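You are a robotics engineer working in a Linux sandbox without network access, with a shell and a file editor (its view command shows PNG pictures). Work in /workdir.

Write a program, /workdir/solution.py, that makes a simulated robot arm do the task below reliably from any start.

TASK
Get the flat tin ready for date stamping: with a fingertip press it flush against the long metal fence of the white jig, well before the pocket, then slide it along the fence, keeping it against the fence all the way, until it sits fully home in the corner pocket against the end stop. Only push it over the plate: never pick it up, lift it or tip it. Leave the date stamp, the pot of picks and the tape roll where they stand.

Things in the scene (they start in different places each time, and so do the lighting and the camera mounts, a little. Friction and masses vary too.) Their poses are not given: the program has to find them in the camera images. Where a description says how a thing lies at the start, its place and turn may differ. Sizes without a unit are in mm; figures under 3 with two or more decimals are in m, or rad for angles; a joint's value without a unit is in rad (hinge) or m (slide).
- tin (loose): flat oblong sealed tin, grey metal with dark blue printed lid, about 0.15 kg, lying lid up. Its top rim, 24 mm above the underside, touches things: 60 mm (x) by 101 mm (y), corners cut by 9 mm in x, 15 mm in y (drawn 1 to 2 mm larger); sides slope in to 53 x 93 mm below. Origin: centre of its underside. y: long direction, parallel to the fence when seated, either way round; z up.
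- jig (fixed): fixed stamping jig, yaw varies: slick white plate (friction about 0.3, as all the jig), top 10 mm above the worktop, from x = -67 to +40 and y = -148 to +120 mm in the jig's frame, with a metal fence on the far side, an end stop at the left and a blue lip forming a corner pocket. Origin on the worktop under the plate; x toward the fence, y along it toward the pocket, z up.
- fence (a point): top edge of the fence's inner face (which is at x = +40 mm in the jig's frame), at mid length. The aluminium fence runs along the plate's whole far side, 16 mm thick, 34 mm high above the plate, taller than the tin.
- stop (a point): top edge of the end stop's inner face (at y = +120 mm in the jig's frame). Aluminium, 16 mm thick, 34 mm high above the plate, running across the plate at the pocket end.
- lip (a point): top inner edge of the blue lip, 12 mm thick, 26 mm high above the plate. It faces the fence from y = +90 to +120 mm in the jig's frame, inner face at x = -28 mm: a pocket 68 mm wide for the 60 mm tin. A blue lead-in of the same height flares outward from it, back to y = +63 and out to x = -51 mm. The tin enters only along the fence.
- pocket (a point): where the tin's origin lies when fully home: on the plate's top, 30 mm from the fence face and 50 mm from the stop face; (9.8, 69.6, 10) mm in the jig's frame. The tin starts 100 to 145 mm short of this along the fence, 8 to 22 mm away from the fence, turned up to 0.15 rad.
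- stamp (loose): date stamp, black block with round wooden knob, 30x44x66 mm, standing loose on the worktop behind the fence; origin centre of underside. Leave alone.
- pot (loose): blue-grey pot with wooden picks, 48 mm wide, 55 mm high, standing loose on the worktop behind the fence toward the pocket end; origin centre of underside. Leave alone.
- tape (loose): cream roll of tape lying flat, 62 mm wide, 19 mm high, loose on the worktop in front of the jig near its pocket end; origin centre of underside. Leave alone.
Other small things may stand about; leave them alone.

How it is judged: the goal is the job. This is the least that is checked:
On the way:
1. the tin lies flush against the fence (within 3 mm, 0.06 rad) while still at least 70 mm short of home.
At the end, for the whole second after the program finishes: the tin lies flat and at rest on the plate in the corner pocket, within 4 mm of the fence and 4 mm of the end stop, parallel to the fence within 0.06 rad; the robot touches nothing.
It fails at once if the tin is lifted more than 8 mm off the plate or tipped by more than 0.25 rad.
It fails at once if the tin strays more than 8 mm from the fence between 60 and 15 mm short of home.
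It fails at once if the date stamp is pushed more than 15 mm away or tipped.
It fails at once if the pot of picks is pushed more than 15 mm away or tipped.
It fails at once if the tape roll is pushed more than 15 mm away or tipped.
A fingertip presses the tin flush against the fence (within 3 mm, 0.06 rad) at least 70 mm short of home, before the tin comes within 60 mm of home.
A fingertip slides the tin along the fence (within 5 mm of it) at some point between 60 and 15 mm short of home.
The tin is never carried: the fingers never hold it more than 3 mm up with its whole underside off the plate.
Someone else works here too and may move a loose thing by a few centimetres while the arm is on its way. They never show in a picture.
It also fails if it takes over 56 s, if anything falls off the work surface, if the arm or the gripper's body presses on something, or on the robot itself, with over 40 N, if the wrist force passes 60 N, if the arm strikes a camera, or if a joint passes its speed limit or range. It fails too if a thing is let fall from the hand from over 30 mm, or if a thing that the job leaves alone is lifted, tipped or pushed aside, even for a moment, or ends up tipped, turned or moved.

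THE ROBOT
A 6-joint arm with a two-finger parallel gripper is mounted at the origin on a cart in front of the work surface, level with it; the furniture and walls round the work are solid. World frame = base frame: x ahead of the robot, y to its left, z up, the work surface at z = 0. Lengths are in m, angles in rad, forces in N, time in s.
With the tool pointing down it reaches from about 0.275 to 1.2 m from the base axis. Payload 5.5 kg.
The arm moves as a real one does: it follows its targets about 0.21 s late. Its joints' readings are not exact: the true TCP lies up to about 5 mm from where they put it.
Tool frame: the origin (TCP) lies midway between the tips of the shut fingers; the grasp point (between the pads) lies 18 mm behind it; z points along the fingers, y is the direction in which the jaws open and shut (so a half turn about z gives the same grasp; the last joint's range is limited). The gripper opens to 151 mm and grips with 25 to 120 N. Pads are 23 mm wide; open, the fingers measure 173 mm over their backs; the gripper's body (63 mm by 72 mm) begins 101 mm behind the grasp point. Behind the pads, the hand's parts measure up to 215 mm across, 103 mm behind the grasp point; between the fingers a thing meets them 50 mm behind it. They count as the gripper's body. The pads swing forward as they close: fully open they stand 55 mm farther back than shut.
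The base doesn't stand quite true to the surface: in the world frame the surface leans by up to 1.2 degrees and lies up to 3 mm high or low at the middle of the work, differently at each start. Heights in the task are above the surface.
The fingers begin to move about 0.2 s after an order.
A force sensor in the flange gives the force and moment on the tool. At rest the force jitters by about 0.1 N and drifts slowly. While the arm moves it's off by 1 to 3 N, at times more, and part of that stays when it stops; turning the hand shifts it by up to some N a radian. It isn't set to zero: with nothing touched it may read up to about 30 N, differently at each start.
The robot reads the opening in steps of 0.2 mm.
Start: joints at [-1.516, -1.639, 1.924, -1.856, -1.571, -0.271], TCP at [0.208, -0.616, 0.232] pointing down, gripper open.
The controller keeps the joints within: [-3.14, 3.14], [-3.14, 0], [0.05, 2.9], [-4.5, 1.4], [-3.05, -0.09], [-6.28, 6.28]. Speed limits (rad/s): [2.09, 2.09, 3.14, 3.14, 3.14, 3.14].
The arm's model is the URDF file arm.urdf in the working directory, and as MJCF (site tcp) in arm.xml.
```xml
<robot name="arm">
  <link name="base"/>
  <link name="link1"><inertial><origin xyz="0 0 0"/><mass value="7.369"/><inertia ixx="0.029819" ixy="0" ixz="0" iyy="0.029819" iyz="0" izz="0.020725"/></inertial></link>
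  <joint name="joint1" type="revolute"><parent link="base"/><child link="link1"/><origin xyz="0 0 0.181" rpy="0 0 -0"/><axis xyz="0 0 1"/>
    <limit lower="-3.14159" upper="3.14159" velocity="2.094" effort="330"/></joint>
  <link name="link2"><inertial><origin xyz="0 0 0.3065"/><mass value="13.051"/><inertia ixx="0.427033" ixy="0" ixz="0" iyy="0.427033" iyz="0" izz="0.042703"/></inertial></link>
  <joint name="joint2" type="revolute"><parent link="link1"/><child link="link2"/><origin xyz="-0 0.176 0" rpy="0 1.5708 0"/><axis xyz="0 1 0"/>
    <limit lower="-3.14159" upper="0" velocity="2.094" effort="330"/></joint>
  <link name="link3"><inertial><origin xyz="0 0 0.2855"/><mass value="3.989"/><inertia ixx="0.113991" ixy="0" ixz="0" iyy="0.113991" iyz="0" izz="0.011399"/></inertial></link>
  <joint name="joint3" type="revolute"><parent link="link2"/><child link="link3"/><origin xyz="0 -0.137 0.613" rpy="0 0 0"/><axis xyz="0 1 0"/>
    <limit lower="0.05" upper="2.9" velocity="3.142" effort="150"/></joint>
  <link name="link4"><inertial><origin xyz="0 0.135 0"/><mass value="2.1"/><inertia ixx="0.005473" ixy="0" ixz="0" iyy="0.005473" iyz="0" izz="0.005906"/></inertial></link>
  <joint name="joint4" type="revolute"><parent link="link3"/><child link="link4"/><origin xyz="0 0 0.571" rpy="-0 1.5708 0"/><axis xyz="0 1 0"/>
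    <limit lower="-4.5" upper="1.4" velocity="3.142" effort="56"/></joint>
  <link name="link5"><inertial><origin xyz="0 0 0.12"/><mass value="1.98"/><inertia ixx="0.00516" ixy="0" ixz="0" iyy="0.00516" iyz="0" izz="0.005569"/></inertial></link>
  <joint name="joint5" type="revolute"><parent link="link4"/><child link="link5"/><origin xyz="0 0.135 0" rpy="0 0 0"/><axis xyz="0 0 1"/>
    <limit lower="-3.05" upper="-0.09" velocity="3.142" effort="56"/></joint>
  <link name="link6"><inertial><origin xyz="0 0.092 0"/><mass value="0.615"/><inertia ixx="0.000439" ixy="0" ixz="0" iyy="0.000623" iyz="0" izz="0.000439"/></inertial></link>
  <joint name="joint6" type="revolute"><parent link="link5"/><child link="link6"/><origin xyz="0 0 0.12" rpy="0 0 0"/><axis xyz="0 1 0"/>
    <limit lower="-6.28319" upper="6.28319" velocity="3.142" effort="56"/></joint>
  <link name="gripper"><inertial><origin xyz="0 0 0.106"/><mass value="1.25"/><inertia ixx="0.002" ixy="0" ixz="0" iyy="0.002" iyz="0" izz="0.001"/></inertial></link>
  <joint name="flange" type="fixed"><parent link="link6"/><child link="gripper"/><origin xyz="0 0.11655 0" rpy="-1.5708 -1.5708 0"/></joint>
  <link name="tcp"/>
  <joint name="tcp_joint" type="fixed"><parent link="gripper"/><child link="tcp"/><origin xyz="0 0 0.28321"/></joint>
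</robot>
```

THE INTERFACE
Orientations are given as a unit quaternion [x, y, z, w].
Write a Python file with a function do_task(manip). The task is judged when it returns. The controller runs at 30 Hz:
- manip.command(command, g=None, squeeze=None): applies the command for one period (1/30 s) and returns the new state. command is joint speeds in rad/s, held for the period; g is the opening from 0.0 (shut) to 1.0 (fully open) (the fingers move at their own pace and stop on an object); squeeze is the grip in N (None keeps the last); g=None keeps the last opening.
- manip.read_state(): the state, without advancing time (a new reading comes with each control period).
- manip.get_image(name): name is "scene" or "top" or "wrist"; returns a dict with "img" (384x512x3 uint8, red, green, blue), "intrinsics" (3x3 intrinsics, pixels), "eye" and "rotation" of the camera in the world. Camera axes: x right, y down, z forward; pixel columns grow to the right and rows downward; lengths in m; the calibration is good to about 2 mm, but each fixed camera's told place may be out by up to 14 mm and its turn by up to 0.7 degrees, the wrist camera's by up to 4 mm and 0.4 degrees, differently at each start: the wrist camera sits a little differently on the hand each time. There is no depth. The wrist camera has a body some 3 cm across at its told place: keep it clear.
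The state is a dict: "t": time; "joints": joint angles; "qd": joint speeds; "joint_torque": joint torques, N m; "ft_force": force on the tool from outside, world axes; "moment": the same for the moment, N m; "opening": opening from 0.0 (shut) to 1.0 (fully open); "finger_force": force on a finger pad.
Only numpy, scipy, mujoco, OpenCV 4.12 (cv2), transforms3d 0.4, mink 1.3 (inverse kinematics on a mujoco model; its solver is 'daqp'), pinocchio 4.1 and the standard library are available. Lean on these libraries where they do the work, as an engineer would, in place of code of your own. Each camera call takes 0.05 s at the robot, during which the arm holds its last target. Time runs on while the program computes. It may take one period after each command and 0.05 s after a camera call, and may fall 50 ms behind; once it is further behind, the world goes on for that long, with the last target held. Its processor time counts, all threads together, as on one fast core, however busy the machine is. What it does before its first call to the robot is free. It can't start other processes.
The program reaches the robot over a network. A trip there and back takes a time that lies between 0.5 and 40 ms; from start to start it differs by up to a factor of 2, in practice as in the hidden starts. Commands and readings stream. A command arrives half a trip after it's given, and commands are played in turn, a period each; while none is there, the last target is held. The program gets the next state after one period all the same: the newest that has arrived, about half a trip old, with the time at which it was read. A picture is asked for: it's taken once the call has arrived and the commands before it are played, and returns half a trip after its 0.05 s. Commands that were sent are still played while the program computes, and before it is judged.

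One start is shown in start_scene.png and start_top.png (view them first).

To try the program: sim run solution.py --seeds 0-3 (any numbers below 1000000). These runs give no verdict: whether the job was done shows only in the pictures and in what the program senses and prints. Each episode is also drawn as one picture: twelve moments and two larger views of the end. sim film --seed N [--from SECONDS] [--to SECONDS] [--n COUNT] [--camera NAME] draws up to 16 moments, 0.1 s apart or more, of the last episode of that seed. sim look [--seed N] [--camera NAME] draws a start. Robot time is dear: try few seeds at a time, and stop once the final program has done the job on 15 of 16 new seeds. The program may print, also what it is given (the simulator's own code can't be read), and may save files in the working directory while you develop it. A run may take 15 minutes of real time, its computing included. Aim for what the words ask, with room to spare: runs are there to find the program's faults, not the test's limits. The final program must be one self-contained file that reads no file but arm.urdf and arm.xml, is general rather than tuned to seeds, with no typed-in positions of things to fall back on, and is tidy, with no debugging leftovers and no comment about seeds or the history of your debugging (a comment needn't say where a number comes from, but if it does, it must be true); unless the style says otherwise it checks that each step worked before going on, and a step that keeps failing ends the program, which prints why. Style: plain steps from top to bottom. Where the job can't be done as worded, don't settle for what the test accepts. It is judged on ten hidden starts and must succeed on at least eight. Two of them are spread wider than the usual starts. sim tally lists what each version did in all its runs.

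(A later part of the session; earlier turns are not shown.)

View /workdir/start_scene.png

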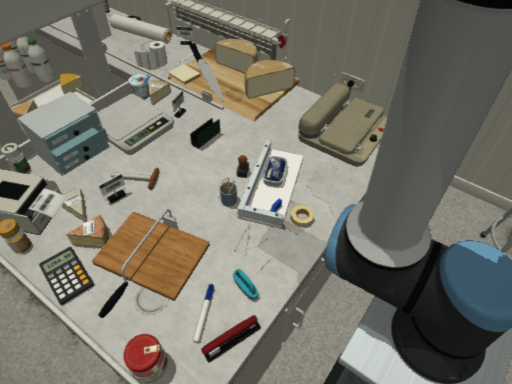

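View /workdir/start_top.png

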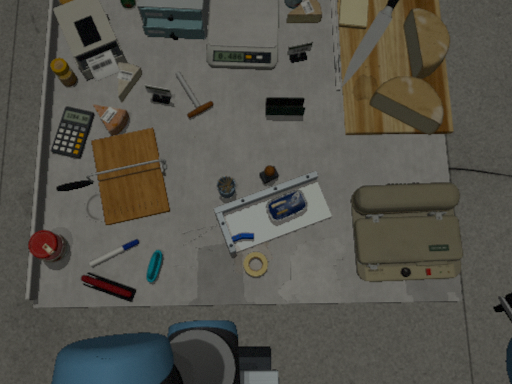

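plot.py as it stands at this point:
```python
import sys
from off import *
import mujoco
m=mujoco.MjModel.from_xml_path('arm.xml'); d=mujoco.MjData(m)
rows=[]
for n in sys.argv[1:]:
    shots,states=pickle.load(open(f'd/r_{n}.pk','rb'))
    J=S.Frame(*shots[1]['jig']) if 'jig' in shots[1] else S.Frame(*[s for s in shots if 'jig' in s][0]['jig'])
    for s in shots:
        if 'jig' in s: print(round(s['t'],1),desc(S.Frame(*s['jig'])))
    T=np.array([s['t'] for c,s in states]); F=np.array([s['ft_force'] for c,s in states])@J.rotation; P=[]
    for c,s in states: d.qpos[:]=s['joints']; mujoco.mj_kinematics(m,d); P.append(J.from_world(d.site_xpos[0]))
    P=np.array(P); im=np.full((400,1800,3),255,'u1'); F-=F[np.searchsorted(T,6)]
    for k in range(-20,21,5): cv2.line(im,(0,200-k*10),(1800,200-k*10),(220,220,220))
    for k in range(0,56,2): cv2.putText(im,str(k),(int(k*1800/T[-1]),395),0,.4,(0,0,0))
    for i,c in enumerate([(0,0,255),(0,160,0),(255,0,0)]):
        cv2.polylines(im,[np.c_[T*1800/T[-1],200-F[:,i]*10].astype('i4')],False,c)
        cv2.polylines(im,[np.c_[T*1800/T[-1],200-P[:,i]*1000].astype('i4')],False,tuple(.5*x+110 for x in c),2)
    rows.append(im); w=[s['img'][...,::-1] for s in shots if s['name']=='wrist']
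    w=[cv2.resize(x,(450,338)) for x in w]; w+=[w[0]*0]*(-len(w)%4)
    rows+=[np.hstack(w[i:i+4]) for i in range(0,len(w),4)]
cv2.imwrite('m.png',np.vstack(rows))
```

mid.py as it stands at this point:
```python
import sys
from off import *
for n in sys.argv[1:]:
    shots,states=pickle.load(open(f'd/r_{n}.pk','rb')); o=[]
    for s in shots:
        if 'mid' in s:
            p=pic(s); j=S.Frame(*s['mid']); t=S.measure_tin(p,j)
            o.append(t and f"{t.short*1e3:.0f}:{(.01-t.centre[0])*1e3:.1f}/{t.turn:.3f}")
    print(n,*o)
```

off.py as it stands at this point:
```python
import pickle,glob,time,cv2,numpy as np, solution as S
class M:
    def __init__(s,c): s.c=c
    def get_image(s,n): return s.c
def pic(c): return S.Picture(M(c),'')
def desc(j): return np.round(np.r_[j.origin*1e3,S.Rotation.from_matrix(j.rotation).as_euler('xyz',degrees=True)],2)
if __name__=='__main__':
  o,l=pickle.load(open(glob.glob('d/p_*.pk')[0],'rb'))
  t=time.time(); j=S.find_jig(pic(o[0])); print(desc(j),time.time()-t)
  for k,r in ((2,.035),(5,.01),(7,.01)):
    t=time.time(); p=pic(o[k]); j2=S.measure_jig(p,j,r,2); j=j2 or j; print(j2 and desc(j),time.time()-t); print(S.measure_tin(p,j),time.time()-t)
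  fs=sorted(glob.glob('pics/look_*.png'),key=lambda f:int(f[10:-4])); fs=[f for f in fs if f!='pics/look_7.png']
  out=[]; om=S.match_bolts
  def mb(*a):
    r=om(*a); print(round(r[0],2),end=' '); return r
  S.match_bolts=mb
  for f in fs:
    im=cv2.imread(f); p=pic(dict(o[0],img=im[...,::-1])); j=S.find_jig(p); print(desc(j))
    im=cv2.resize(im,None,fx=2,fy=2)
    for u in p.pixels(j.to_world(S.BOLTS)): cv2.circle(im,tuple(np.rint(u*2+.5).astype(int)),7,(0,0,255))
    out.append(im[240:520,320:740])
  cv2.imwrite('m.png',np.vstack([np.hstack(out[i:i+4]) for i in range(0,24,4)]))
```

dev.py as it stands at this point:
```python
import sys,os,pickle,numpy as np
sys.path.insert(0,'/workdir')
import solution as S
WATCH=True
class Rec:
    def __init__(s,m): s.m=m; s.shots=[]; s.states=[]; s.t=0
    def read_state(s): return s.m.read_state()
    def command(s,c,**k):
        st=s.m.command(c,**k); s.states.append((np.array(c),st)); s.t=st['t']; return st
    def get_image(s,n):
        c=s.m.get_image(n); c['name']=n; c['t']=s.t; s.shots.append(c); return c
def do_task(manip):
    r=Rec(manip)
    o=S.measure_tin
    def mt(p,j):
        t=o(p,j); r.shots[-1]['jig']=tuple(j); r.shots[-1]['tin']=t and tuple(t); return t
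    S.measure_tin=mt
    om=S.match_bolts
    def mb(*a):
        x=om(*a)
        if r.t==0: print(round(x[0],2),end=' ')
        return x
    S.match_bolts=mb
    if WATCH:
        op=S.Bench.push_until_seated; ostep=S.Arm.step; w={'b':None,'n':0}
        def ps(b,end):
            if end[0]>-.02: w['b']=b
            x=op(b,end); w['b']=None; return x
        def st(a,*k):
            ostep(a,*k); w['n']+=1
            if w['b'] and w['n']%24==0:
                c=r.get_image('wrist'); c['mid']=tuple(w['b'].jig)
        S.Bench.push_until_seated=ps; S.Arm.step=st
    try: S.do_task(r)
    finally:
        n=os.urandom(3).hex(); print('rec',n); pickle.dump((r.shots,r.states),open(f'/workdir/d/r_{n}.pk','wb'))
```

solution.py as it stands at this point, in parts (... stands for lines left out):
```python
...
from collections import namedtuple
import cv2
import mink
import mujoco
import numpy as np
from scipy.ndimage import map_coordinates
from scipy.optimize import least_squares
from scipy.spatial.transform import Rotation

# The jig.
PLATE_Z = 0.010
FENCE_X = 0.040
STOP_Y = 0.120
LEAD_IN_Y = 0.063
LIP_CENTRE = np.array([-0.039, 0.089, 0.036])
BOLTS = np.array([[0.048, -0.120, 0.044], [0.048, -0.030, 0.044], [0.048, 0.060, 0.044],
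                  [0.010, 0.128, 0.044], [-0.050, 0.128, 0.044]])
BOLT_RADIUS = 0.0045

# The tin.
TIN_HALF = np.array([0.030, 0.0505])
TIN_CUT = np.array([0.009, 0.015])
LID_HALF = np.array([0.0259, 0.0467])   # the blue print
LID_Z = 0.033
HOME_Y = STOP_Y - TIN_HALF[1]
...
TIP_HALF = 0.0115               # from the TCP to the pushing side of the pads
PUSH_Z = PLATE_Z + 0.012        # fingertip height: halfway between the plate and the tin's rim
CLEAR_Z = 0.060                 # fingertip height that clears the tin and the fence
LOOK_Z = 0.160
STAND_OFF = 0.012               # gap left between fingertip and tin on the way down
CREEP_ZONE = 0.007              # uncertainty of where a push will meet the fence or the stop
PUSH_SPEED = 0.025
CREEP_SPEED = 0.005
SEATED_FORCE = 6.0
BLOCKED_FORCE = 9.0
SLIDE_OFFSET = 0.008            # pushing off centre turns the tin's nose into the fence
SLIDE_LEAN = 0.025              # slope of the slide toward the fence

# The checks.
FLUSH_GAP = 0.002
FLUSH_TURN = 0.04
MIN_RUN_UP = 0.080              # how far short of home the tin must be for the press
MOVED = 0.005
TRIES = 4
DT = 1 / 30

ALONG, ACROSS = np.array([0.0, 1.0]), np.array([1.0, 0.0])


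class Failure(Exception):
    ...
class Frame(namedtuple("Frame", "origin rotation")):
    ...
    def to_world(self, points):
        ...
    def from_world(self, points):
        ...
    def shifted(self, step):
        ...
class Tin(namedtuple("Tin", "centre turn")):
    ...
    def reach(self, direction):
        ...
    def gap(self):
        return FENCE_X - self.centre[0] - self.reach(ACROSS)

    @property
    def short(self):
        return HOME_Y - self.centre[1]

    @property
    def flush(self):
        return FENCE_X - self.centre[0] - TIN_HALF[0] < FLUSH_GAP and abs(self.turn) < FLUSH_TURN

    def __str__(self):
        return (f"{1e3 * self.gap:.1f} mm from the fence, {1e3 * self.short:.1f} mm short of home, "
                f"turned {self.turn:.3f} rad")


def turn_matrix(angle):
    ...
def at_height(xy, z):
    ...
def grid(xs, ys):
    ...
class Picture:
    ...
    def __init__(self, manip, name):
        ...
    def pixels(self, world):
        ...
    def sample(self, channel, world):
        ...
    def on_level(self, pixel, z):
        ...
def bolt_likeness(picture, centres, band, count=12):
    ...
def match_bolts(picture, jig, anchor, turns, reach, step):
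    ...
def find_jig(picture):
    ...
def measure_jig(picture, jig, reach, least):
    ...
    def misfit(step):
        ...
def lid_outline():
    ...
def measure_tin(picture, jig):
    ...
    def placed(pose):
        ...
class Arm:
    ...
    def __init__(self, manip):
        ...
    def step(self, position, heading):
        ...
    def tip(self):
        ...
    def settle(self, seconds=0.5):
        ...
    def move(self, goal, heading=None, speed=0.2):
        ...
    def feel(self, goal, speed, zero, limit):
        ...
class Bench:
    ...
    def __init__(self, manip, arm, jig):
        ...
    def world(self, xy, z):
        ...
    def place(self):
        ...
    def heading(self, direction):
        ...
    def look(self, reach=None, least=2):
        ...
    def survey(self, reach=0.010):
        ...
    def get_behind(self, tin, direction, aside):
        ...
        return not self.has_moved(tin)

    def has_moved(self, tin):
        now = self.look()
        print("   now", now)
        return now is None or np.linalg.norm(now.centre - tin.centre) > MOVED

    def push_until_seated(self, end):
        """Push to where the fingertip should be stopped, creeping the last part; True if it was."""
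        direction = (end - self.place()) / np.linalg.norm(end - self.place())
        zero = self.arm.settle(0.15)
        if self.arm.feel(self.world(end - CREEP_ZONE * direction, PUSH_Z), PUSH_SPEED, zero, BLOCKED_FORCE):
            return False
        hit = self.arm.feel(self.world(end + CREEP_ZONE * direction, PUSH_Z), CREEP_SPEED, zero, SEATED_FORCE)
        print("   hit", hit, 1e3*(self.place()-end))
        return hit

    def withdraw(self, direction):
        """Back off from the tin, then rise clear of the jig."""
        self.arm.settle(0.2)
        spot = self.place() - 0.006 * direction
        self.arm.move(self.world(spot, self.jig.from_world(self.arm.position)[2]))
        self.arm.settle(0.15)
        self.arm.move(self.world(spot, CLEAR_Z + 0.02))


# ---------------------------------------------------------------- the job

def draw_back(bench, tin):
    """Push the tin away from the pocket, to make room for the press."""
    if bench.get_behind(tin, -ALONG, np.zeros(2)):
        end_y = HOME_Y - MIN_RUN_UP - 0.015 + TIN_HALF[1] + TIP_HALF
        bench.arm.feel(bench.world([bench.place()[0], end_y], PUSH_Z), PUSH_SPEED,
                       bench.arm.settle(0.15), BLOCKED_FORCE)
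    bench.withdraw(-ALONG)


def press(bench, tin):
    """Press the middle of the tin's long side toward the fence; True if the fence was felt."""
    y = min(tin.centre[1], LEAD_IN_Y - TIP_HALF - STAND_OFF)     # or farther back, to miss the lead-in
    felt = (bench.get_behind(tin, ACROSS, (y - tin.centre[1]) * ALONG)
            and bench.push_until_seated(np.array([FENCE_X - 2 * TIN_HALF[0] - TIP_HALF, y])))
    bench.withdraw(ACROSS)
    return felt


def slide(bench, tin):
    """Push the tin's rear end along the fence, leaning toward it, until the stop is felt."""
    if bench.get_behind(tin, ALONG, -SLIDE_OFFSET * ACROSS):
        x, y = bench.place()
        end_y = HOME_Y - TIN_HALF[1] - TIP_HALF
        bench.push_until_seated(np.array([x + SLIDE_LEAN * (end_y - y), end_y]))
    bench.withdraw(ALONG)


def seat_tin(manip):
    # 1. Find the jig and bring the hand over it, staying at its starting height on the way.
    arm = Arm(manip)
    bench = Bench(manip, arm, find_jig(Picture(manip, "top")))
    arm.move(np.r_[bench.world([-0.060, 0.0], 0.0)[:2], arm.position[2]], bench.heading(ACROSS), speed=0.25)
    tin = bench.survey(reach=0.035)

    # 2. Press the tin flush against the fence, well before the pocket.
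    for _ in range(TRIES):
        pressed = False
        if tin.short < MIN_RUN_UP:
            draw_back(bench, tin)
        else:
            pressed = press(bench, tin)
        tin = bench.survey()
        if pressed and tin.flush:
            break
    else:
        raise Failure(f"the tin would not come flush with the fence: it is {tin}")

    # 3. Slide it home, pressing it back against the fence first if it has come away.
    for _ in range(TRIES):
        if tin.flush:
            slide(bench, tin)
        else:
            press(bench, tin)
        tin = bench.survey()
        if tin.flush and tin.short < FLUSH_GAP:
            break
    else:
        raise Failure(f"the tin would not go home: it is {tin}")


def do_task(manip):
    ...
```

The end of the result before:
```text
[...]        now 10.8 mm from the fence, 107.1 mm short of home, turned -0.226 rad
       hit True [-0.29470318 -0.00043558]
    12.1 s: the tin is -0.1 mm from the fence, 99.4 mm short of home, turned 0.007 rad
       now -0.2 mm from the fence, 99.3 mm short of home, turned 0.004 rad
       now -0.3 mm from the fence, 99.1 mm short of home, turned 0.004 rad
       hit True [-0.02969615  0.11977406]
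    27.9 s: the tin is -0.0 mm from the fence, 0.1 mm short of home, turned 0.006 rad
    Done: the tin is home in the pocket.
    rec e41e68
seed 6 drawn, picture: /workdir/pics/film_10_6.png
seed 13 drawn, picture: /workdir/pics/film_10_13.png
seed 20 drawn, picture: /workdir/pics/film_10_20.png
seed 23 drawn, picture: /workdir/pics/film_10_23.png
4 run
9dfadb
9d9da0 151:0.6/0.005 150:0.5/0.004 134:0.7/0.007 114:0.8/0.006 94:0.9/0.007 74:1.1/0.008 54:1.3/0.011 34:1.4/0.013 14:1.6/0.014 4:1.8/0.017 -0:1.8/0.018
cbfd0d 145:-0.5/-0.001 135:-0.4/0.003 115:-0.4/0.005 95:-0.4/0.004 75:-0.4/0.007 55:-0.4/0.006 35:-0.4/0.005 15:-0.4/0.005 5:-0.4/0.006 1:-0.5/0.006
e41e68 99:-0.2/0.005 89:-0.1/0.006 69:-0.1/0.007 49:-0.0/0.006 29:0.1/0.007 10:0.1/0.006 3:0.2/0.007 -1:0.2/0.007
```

```bash
cd /workdir; sim film --seed 23 --from 6.5 --to 9 --n 6 --camera wrist
```

View /workdir/pics/film_10_13.png

```text
picture: /workdir/pics/part_0_23.png
```

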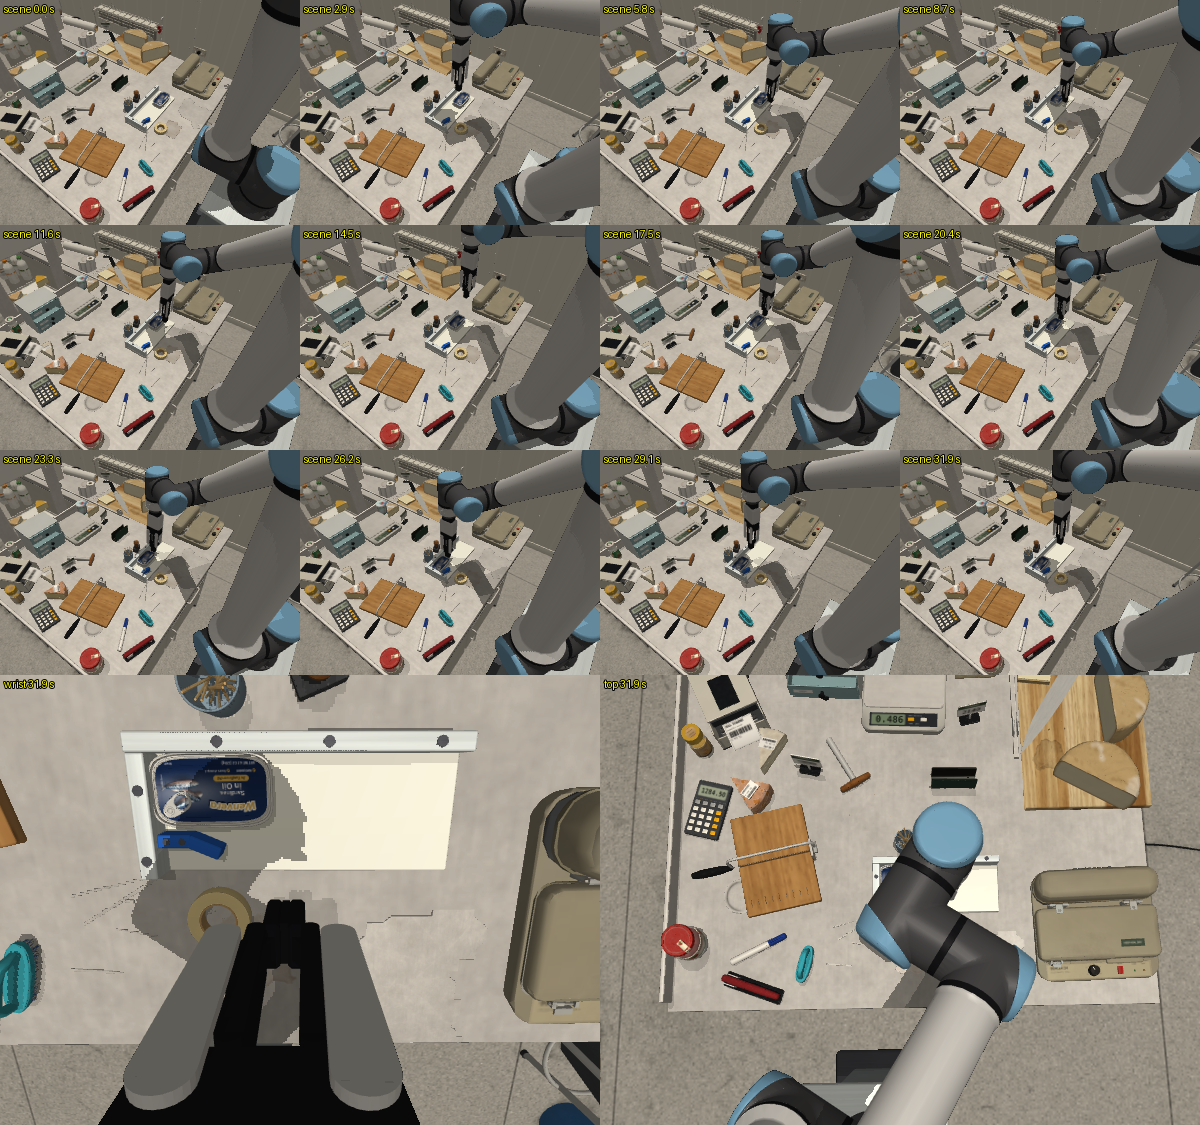

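View /workdir/pics/part_0_23.png

```bash
cd /workdir; python plot.py e41e68; sim film --seed 6 --from 15 --to 19 --n 4 --camera scene
```

View /workdir/m.png

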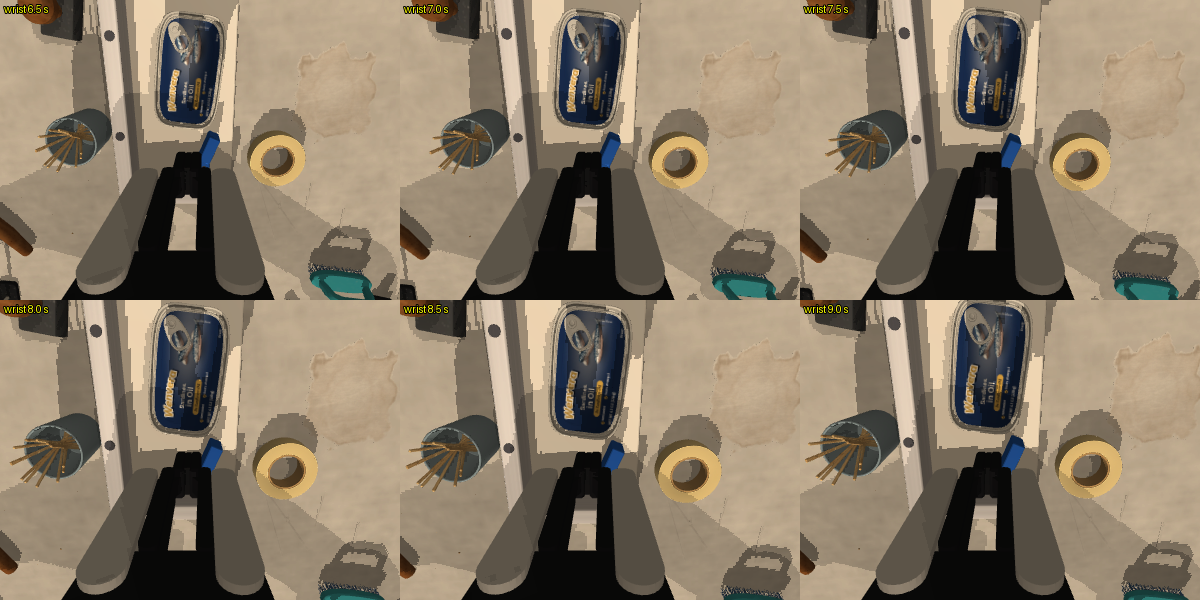

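```text
3.1 [ 5.6090e+02 -1.7556e+02  7.2800e+00  1.7000e-01  3.4000e-01  3.0500e+00]
4.3 [ 5.6090e+02 -1.7556e+02  7.2800e+00  1.7000e-01  3.4000e-01  3.0500e+00]
6.3 [ 5.6090e+02 -1.7556e+02  7.2800e+00  1.7000e-01  3.4000e-01  3.0500e+00]
12.1 [ 5.6078e+02 -1.7549e+02  7.4300e+00  2.7000e-01  5.2000e-01  3.0500e+00]
14.3 [ 5.6189e+02 -1.7496e+02  7.7500e+00  2.6000e-01  5.2000e-01  2.9700e+00]
15.4 [ 5.6189e+02 -1.7496e+02  7.7500e+00  2.6000e-01  5.2000e-01  2.9700e+00]
17.4 [ 5.6189e+02 -1.7496e+02  7.7500e+00  2.6000e-01  5.2000e-01  2.9700e+00]
27.9 [ 5.6072e+02 -1.7561e+02  7.5400e+00  2.3000e-01  5.8000e-01  3.0500e+00]
picture: /workdir/pics/part_1_6.png
```

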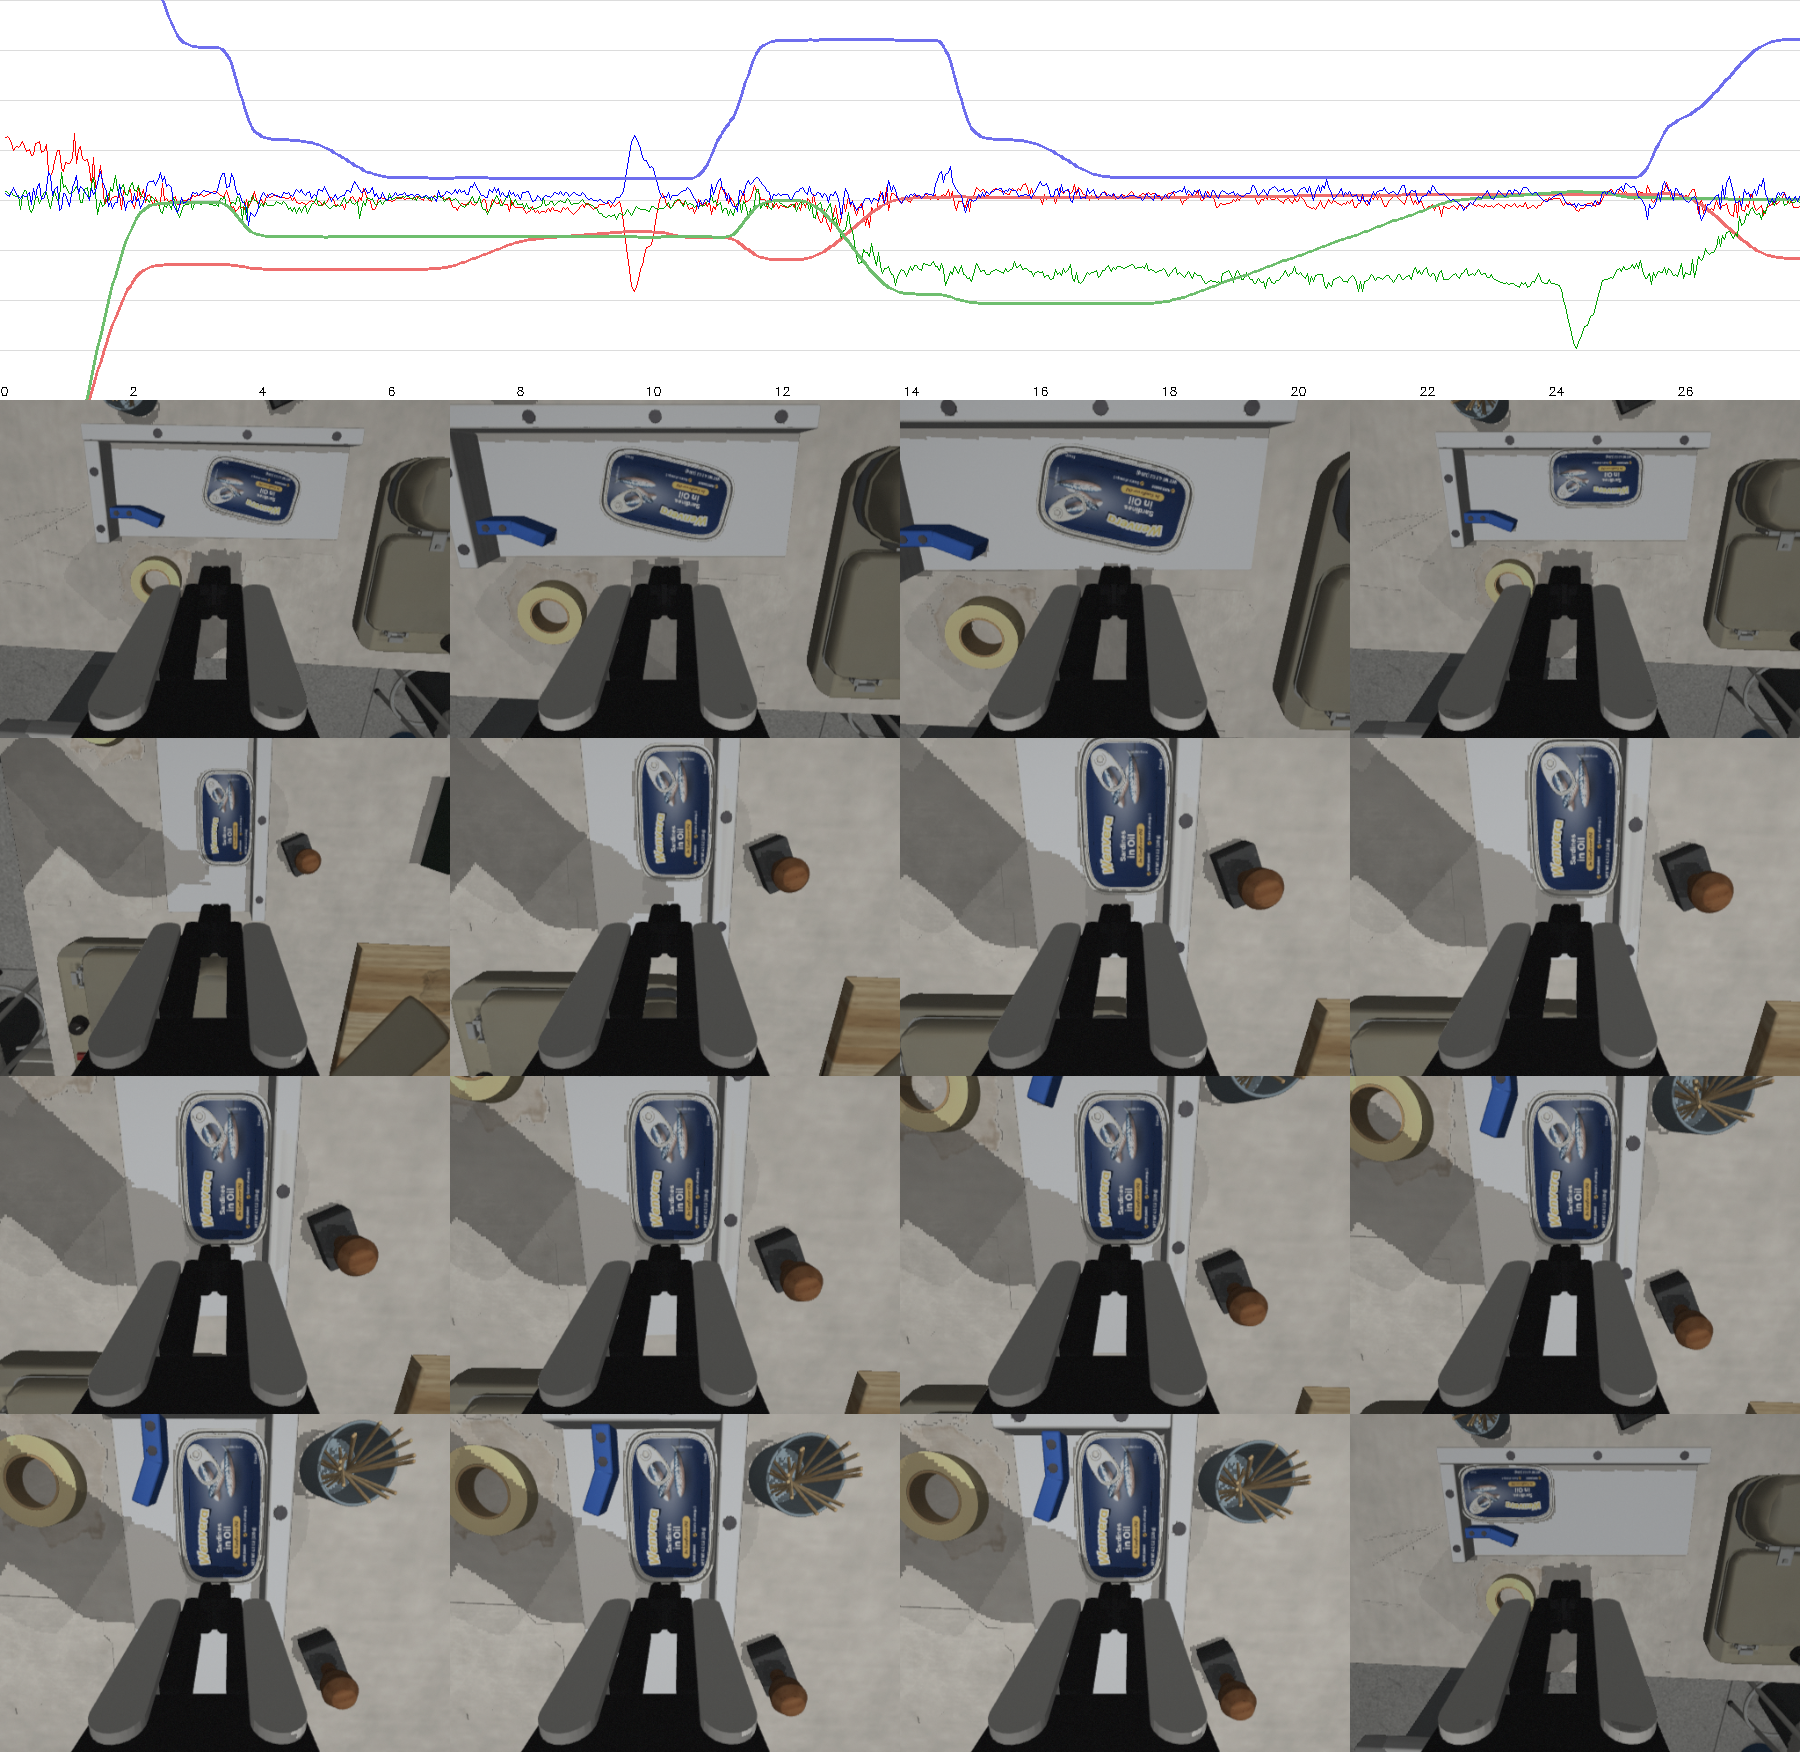

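```bash
cd /workdir; python - <<'E'
s=open('solution.py').read()
def rep(a,b):
    global s
    assert a in s,a
    s=s.replace(a,b)
rep("LEAD_IN_Y = 0.063\n","LEAD_IN_X = (-0.051, -0.028)    # the lead-in's inner face, from its mouth to the lip\nLEAD_IN_Y = (0.063, 0.090)\n")
rep("LEAD_IN_Y - TIP","LEAD_IN_Y[0] - TIP")
rep("SEATED_FORCE = 6.0","SEATED_FORCE = 5.0")
rep("SLIDE_OFFSET = 0.008","SLIDE_OFFSET = 0.012"); rep("SLIDE_LEAN = 0.025 ","SLIDE_LEAN = 0.02  ")
rep("""MIN_RUN_UP = 0.080              # how far short of home the tin must be for the press
MOVED = 0.005
""","""STRAY_GAP = 0.004               # during the slide, when the jig is not measured afresh
WELL_SHORT = 0.075              # the tin must be flush at least this far short of home
PRESS_SHORT = 0.085             # nearer than this it is first drawn back: a press may roll it forward
MOVED = 0.005
""")
rep('''    @property
    def flush(self):
        return FENCE_X - self.centre[0] - TIN_HALF[0] < FLUSH_GAP and abs(self.turn) < FLUSH_TURN
''','''    def is_flush(self, gap=FLUSH_GAP):
        return FENCE_X - self.centre[0] - TIN_HALF[0] < gap and abs(self.turn) < FLUSH_TURN
''')
rep('''        print("   now", now)\n''','')
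a=s.index("    def push_until_seated"); b=s.index("    def withdraw")
s=s[:a]+'''    def push(self, end):
        """Push the loose tin until the fingertip is at a place; False if something blocks it."""
        return not self.arm.feel(self.world(end, PUSH_Z), PUSH_SPEED, self.arm.settle(0.15), BLOCKED_FORCE)

    def push_until_seated(self, end):
        """Push to where the fingertip should be stopped, creeping the last part; True if it was."""
        creep = CREEP_ZONE * (end - self.place()) / np.linalg.norm(end - self.place())
        return self.push(end - creep) and self.arm.feel(
            self.world(end + creep, PUSH_Z), CREEP_SPEED, self.arm.settle(0.15), SEATED_FORCE)

'''+s[b:]
a=s.index("def draw_back"); b=s.index("def press")
s=s[:a]+'''def draw_back(bench, tin):
    """Push the tin away from the pocket, to make room for the press."""
    tip_far_y = tin.centre[1] + tin.reach(ALONG) + STAND_OFF + 2 * TIP_HALF
    x = max(tin.centre[0], np.interp(tip_far_y, LEAD_IN_Y, LEAD_IN_X) + TIP_HALF + CREEP_ZONE)
    if bench.get_behind(tin, -ALONG, (x - tin.centre[0]) * ACROSS):
        bench.push([x, STOP_Y - PRESS_SHORT - 0.020 + TIP_HALF])
    bench.withdraw(-ALONG)


'''+s[b:]
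a=s.index("def slide"); b=s.index("def seat_tin")
s=s[:a]+'''def slide(bench, tin):
    """Push the tin's rear end along the fence, leaning toward it, until the stop is felt."""
    def tip_place(short):
        return np.array([tin.centre[0] - SLIDE_OFFSET + SLIDE_LEAN * (tin.short + STAND_OFF - short),
                         HOME_Y - short - TIN_HALF[1] - TIP_HALF])

    on_track = bench.get_behind(tin, ALONG, -SLIDE_OFFSET * ACROSS)
    if on_track and tin.short > PRESS_SHORT:
        # Check that it follows the fence while there is still room to press it again.
        on_track = bench.push(tip_place(WELL_SHORT))
        bench.arm.settle(0.3)
        now = bench.look()
        on_track = on_track and now is not None and now.is_flush(STRAY_GAP)
    if on_track:
        bench.push_until_seated(tip_place(0.0))
    bench.withdraw(ALONG)


'''+s[b:]
rep("tin.short < MIN_RUN_UP","tin.short < PRESS_SHORT")
rep("if pressed and tin.flush:","if pressed and tin.is_flush() and tin.short > WELL_SHORT:")
s=s.replace("tin.flush","tin.is_flush()")
open('solution.py','w').write(s)
s=open('dev.py').read()
s=s.replace("op=S.Bench.push_until_seated","op=S.Bench.push").replace("S.Bench.push_until_seated=ps","S.Bench.push=ps").replace("if end[0]>-.02:","if abs(b.arm.heading-b.heading(S.ALONG))<.3:")
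s=s.replace("    try: S.do_task(r)\n","""    B=[]; oi=S.Bench.__init__
    def init(b,*a): oi(b,*a); B.append(b)
    S.Bench.__init__=init
    try:
        S.do_task(r)
        if TOUCH:
            b=B[0]; b.arm.move(b.world([-.02,-.09],.1)); b.arm.move(b.world([-.02,-.09],.02)); z=b.arm.settle()
            print('touch',b.arm.feel(b.world([-.02,-.09],0.),.005,z,4), b.jig.from_world(b.arm.tip())[2]*1e3); b.arm.move(b.world([-.02,-.09],.1))
""").replace("WATCH=True","WATCH=True; TOUCH=True")
open('dev.py','w').write(s)
E
sim run dev.py --seeds 23,13,9,11 | tee out.txt; python mid.py $(awk '/rec /{print $2}' out.txt)
```

```text
seed 23: ran (48.12 s, 0.12 s of it while the program computed)
  peaks (forces smoothed over 0.04 s; joint_speed as a share of its limit): {'wrist_N': 12.22, 'joint_speed': 0.5}
  printed:
    0.66 0.63 0.57 2.55 2.95 2.95 0.72 0.74 0.75 0.55 0.53 0.51  3.5 s: the tin is 25.4 mm from the fence, 67.2 mm short of home, turned -0.112 rad
    15.0 s: the tin is 25.3 mm from the fence, 104.7 mm short of home, turned -0.102 rad
    24.5 s: the tin is -0.1 mm from the fence, 101.6 mm short of home, turned 0.005 rad
    41.8 s: the tin is -0.1 mm from the fence, 0.3 mm short of home, turned 0.005 rad
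    Done: the tin is home in the pocket.
    touch True 6.660416495785636
    rec 68a8a5
seed 13: ran (37.71 s, 0.09 s of it while the program computed)
  peaks (forces smoothed over 0.04 s; joint_speed as a share of its limit): {'wrist_N': 14.9, 'joint_speed': 0.5}
  printed:
    3.18 3.34 3.42  3.4 s: the tin is 29.3 mm from the fence, 150.0 mm short of home, turned 0.012 rad
    12.8 s: the tin is -0.3 mm from the fence, 150.3 mm short of home, turned 0.007 rad
    31.6 s: the tin is 0.0 mm from the fence, 0.2 mm short of home, turned 0.006 rad
    Done: the tin is home in the pocket.
    touch True 8.021202330151903
    rec a34e13
seed 9: ran (34.98 s, 0.12 s of it while the program computed)
  peaks (forces smoothed over 0.04 s; joint_speed as a share of its limit): {'wrist_N': 15.02, 'joint_speed': 0.47}
  printed:
    0.98 0.93 0.92 0.75 0.69 0.66 3.07 3.34 3.19  3.6 s: the tin is 7.6 mm from the fence, 104.2 mm short of home, turned 0.130 rad
    12.1 s: the tin is 0.1 mm from the fence, 107.9 mm short of home, turned 0.002 rad
    29.1 s: the tin is -0.0 mm from the fence, 0.3 mm short of home, turned 0.006 rad
    Done: the tin is home in the pocket.
    touch True 9.132344600074354
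    rec 4dec85
seed 11: ran (38.24 s, 0.17 s of it while the program computed)
  peaks (forces smoothed over 0.04 s; joint_speed as a share of its limit): {'wrist_N': 16.38, 'joint_speed': 0.5}
  printed:
    0.79 0.83 0.89 3.04 3.52 3.27 0.62 0.51 0.51 0.84 0.84 0.93  3.6 s: the tin is 21.8 mm from the fence, 131.3 mm short of home, turned -0.167 rad
    13.8 s: the tin is -0.1 mm from the fence, 126.4 mm short of home, turned 0.007 rad
    32.6 s: the tin is -0.2 mm from the fence, 0.1 mm short of home, turned 0.008 rad
    Done: the tin is home in the pocket.
    touch True 10.040194933031989
    rec 30975c
seed 9 drawn, picture: /workdir/pics/film_14_9.png
seed 11 drawn, picture: /workdir/pics/film_14_11.png
seed 13 drawn, picture: /workdir/pics/film_14_13.png
seed 23 drawn, picture: /workdir/pics/film_14_23.png
4 run
68a8a5 101:0.3/0.002 96:0.4/0.002 77:0.5/0.002 74:0.5/0.002 57:0.5/0.001 37:0.6/0.002 17:0.7/0.002
a34e13 151:0.5/0.003 137:0.6/0.005 117:0.7/0.005 97:0.8/0.004 77:0.9/0.005 73:1.0/0.005 58:1.0/0.006 38:1.1/0.006 18:1.2/0.006
4dec85 108:0.3/0.002 94:0.4/0.005 76:0.5/0.004 72:0.5/0.003 56:0.5/0.004 36:0.6/0.005 16:0.7/0.005
30975c 126:0.7/0.002 117:0.7/0.004 97:0.8/0.005 79:0.9/0.006 76:0.9/0.006 59:0.9/0.007 39:1.0/0.006 19:1.0/0.005
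```

```bash
cd /workdir; for s in $(seq 100 147); do sim look --seed $s --camera top; done | awk '{print $2}' > looks.txt; cat > co.py <<'E'
from off import *
c=pickle.load(open('d/t_ae9a48.pk','rb')); out=[]; om=S.match_bolts; sc=[]
def mb(*a):
    r=om(*a); sc.append(r); return r
S.match_bolts=mb
for f in open('looks.txt').read().split():
    im=cv2.imread(f); p=pic(dict(c,img=im[...,::-1])); sc.clear()
    try: j=S.find_jig(p)
    except S.Failure: print(f,'FAIL',[round(s[0],2) for s in sc]); j=None
    im=cv2.resize(im,None,fx=1.3,fy=1.3)
    if j:
        best=max(s[0] for s in sc); other=max([s[0] for s in sc if np.linalg.norm(s[1].origin[:2]-j.origin[:2])>.02],default=0)
        print(f[-7:-4],round(best,2),round(other,2),'lip',np.round(p.sample(p.blue,j.to_world([[-.04,.085,.036]])),2),desc(j)[[0,1,5]])
        for u in p.pixels(j.to_world(S.BOLTS)): cv2.circle(im,tuple(np.rint(u*1.3+.15).astype(int)),5,(0,0,255))
    out.append(im[150:370,200:500])
cv2.imwrite('m.png',np.vstack([np.hstack(out[i:i+6]) for i in range(0,48,6)]))
E
python co.py
cat > stale.py <<'E'
import sys,numpy as np
sys.path.insert(0,'/workdir')
import solution as S
def do_task(manip):
    o=S.Bench.survey; n=[0]
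    def sv(b,*a,**k):
        t=o(b,*a,**k); n[0]+=1
        return S.Tin(t.centre+[0.025,-0.015],t.turn) if n[0]==1 else t
    S.Bench.survey=sv; S.do_task(manip)
E
sim run stale.py --seeds 3
```

View /workdir/m.png

```text
_26 2.93 0 lip [0.59] [546.3  -84.55  -4.  ]
_27 3.7 1.09 lip [0.78] [547.93 -79.37  11.  ]
_28 3.42 0 lip [0.63] [ 545.39 -185.17    0.  ]
_29 3.66 0.9 lip [0.68] [ 597.47 -111.83   16.  ]
_30 3.25 1.2 lip [0.78] [ 618.85 -176.21  -13.  ]
_31 3.3 1.15 lip [0.59] [565.37 -37.96   7.  ]
_32 3.54 0.95 lip [0.79] [586.63 -44.37   3.  ]
_33 3.39 1.34 lip [0.68] [ 547.11 -138.34    9.  ]
_34 3.34 0.9 lip [0.73] [ 580.9  -121.26   -6.  ]
_35 3.62 1.18 lip [0.73] [454.53 -35.06  -1.  ]
_36 3.56 1.2 lip [0.85] [ 495.91 -164.68    3.  ]
_37 3.72 0.64 lip [0.81] [ 585.52 -126.69    6.  ]
_38 3.83 0.88 lip [0.7] [511.34 -76.23 -13.  ]
_39 2.89 0 lip [0.57] [ 535.64 -164.86    7.  ]
_40 2.8 0.97 lip [0.57] [510.34 -95.71   9.  ]
_41 3.47 0.83 lip [0.64] [ 647.11 -128.05   12.  ]
_42 2.71 0.92 lip [0.59] [503.45 -10.13  20.  ]
_43 3.28 0.73 lip [0.8] [ 527.13 -148.9    -1.  ]
_44 3.56 1.03 lip [0.79] [578.07 -20.2   -4.  ]
_45 3.59 1.17 lip [0.7] [ 623.44 -141.52   -3.  ]
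_46 3.33 0.66 lip [0.65] [ 561.81 -157.02   10.  ]
_47 3.21 0 lip [0.69] [630.22 -47.    15.  ]
_48 3.41 0 lip [0.54] [ 665.31 -128.08    1.  ]
_49 3.49 0.97 lip [0.85] [577.24 -82.65  -4.  ]
_50 3.68 0.77 lip [0.75] [ 523.14 -106.37    7.  ]
_51 3.09 0 lip [0.61] [663.29 -91.24  -6.  ]
_52 3.02 0.82 lip [0.78] [579.09 -77.4   21.  ]
_53 3.11 0 lip [0.68] [522.46 -87.    17.  ]
_54 3.79 0.91 lip [0.74] [544.08 -89.88   3.  ]
_55 3.27 1.24 lip [0.76] [ 619.91 -129.67   20.  ]
_56 3.19 0.96 lip [0.69] [ 580.59 -124.07    3.  ]
_57 2.89 1.2 lip [0.69] [ 603.33 -100.38   -9.  ]
_58 3.71 1.05 lip [0.78] [ 514.96 -118.84   15.  ]
_59 2.8 0 lip [0.65] [ 528.27 -105.37   10.  ]
_60 3.49 0 lip [0.8] [ 551.41 -155.2     8.  ]
_61 3.12 0.55 lip [0.74] [ 522.04 -104.02   19.  ]
_62 3.23 0 lip [0.66] [498.72 -83.23  -1.  ]
_63 3.53 1.33 lip [0.55] [575.61 -70.12  10.  ]
_64 3.38 0 lip [0.62] [ 555.37 -122.02   21.  ]
_65 3.54 0.83 lip [0.74] [ 613.19 -170.61  -14.  ]
_66 3.26 0.92 lip [0.82] [ 647.62 -124.48   -5.  ]
_67 3.37 1.26 lip [0.81] [543.59  -3.09  -2.  ]
_68 3.13 0 lip [0.61] [573.32 -75.05  21.  ]
_69 3.52 0.47 lip [0.68] [549.17 -26.9   10.  ]
_70 2.98 0 lip [0.51] [ 465.14 -154.12   -7.  ]
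_71 3.74 1.18 lip [0.66] [576.16 -79.16  -6.  ]
_72 3.16 0 lip [0.64] [ 525.28 -162.9     1.  ]
_73 3.64 0.97 lip [0.79] [580.53 -40.99  14.  ]
seed 3: ran (34.94 s, 0.22 s of it while the program computed)
  peaks (forces smoothed over 0.04 s; joint_speed as a share of its limit): {'wrist_N': 9.34, 'joint_speed': 0.48}
  printed:
     3.5 s: the tin is 16.9 mm from the fence, 125.5 mm short of home, turned -0.097 rad
     7.2 s: the tin is 17.0 mm from the fence, 125.4 mm short of home, turned -0.095 rad
    16.2 s: the tin is -0.3 mm from the fence, 122.9 mm short of home, turned 0.005 rad
    33.6 s: the tin is -0.3 mm from the fence, 0.3 mm short of home, turned 0.008 rad
    Done: the tin is home in the pocket.
seed 3 drawn, picture: /workdir/pics/film_15_3.png
1 run
```

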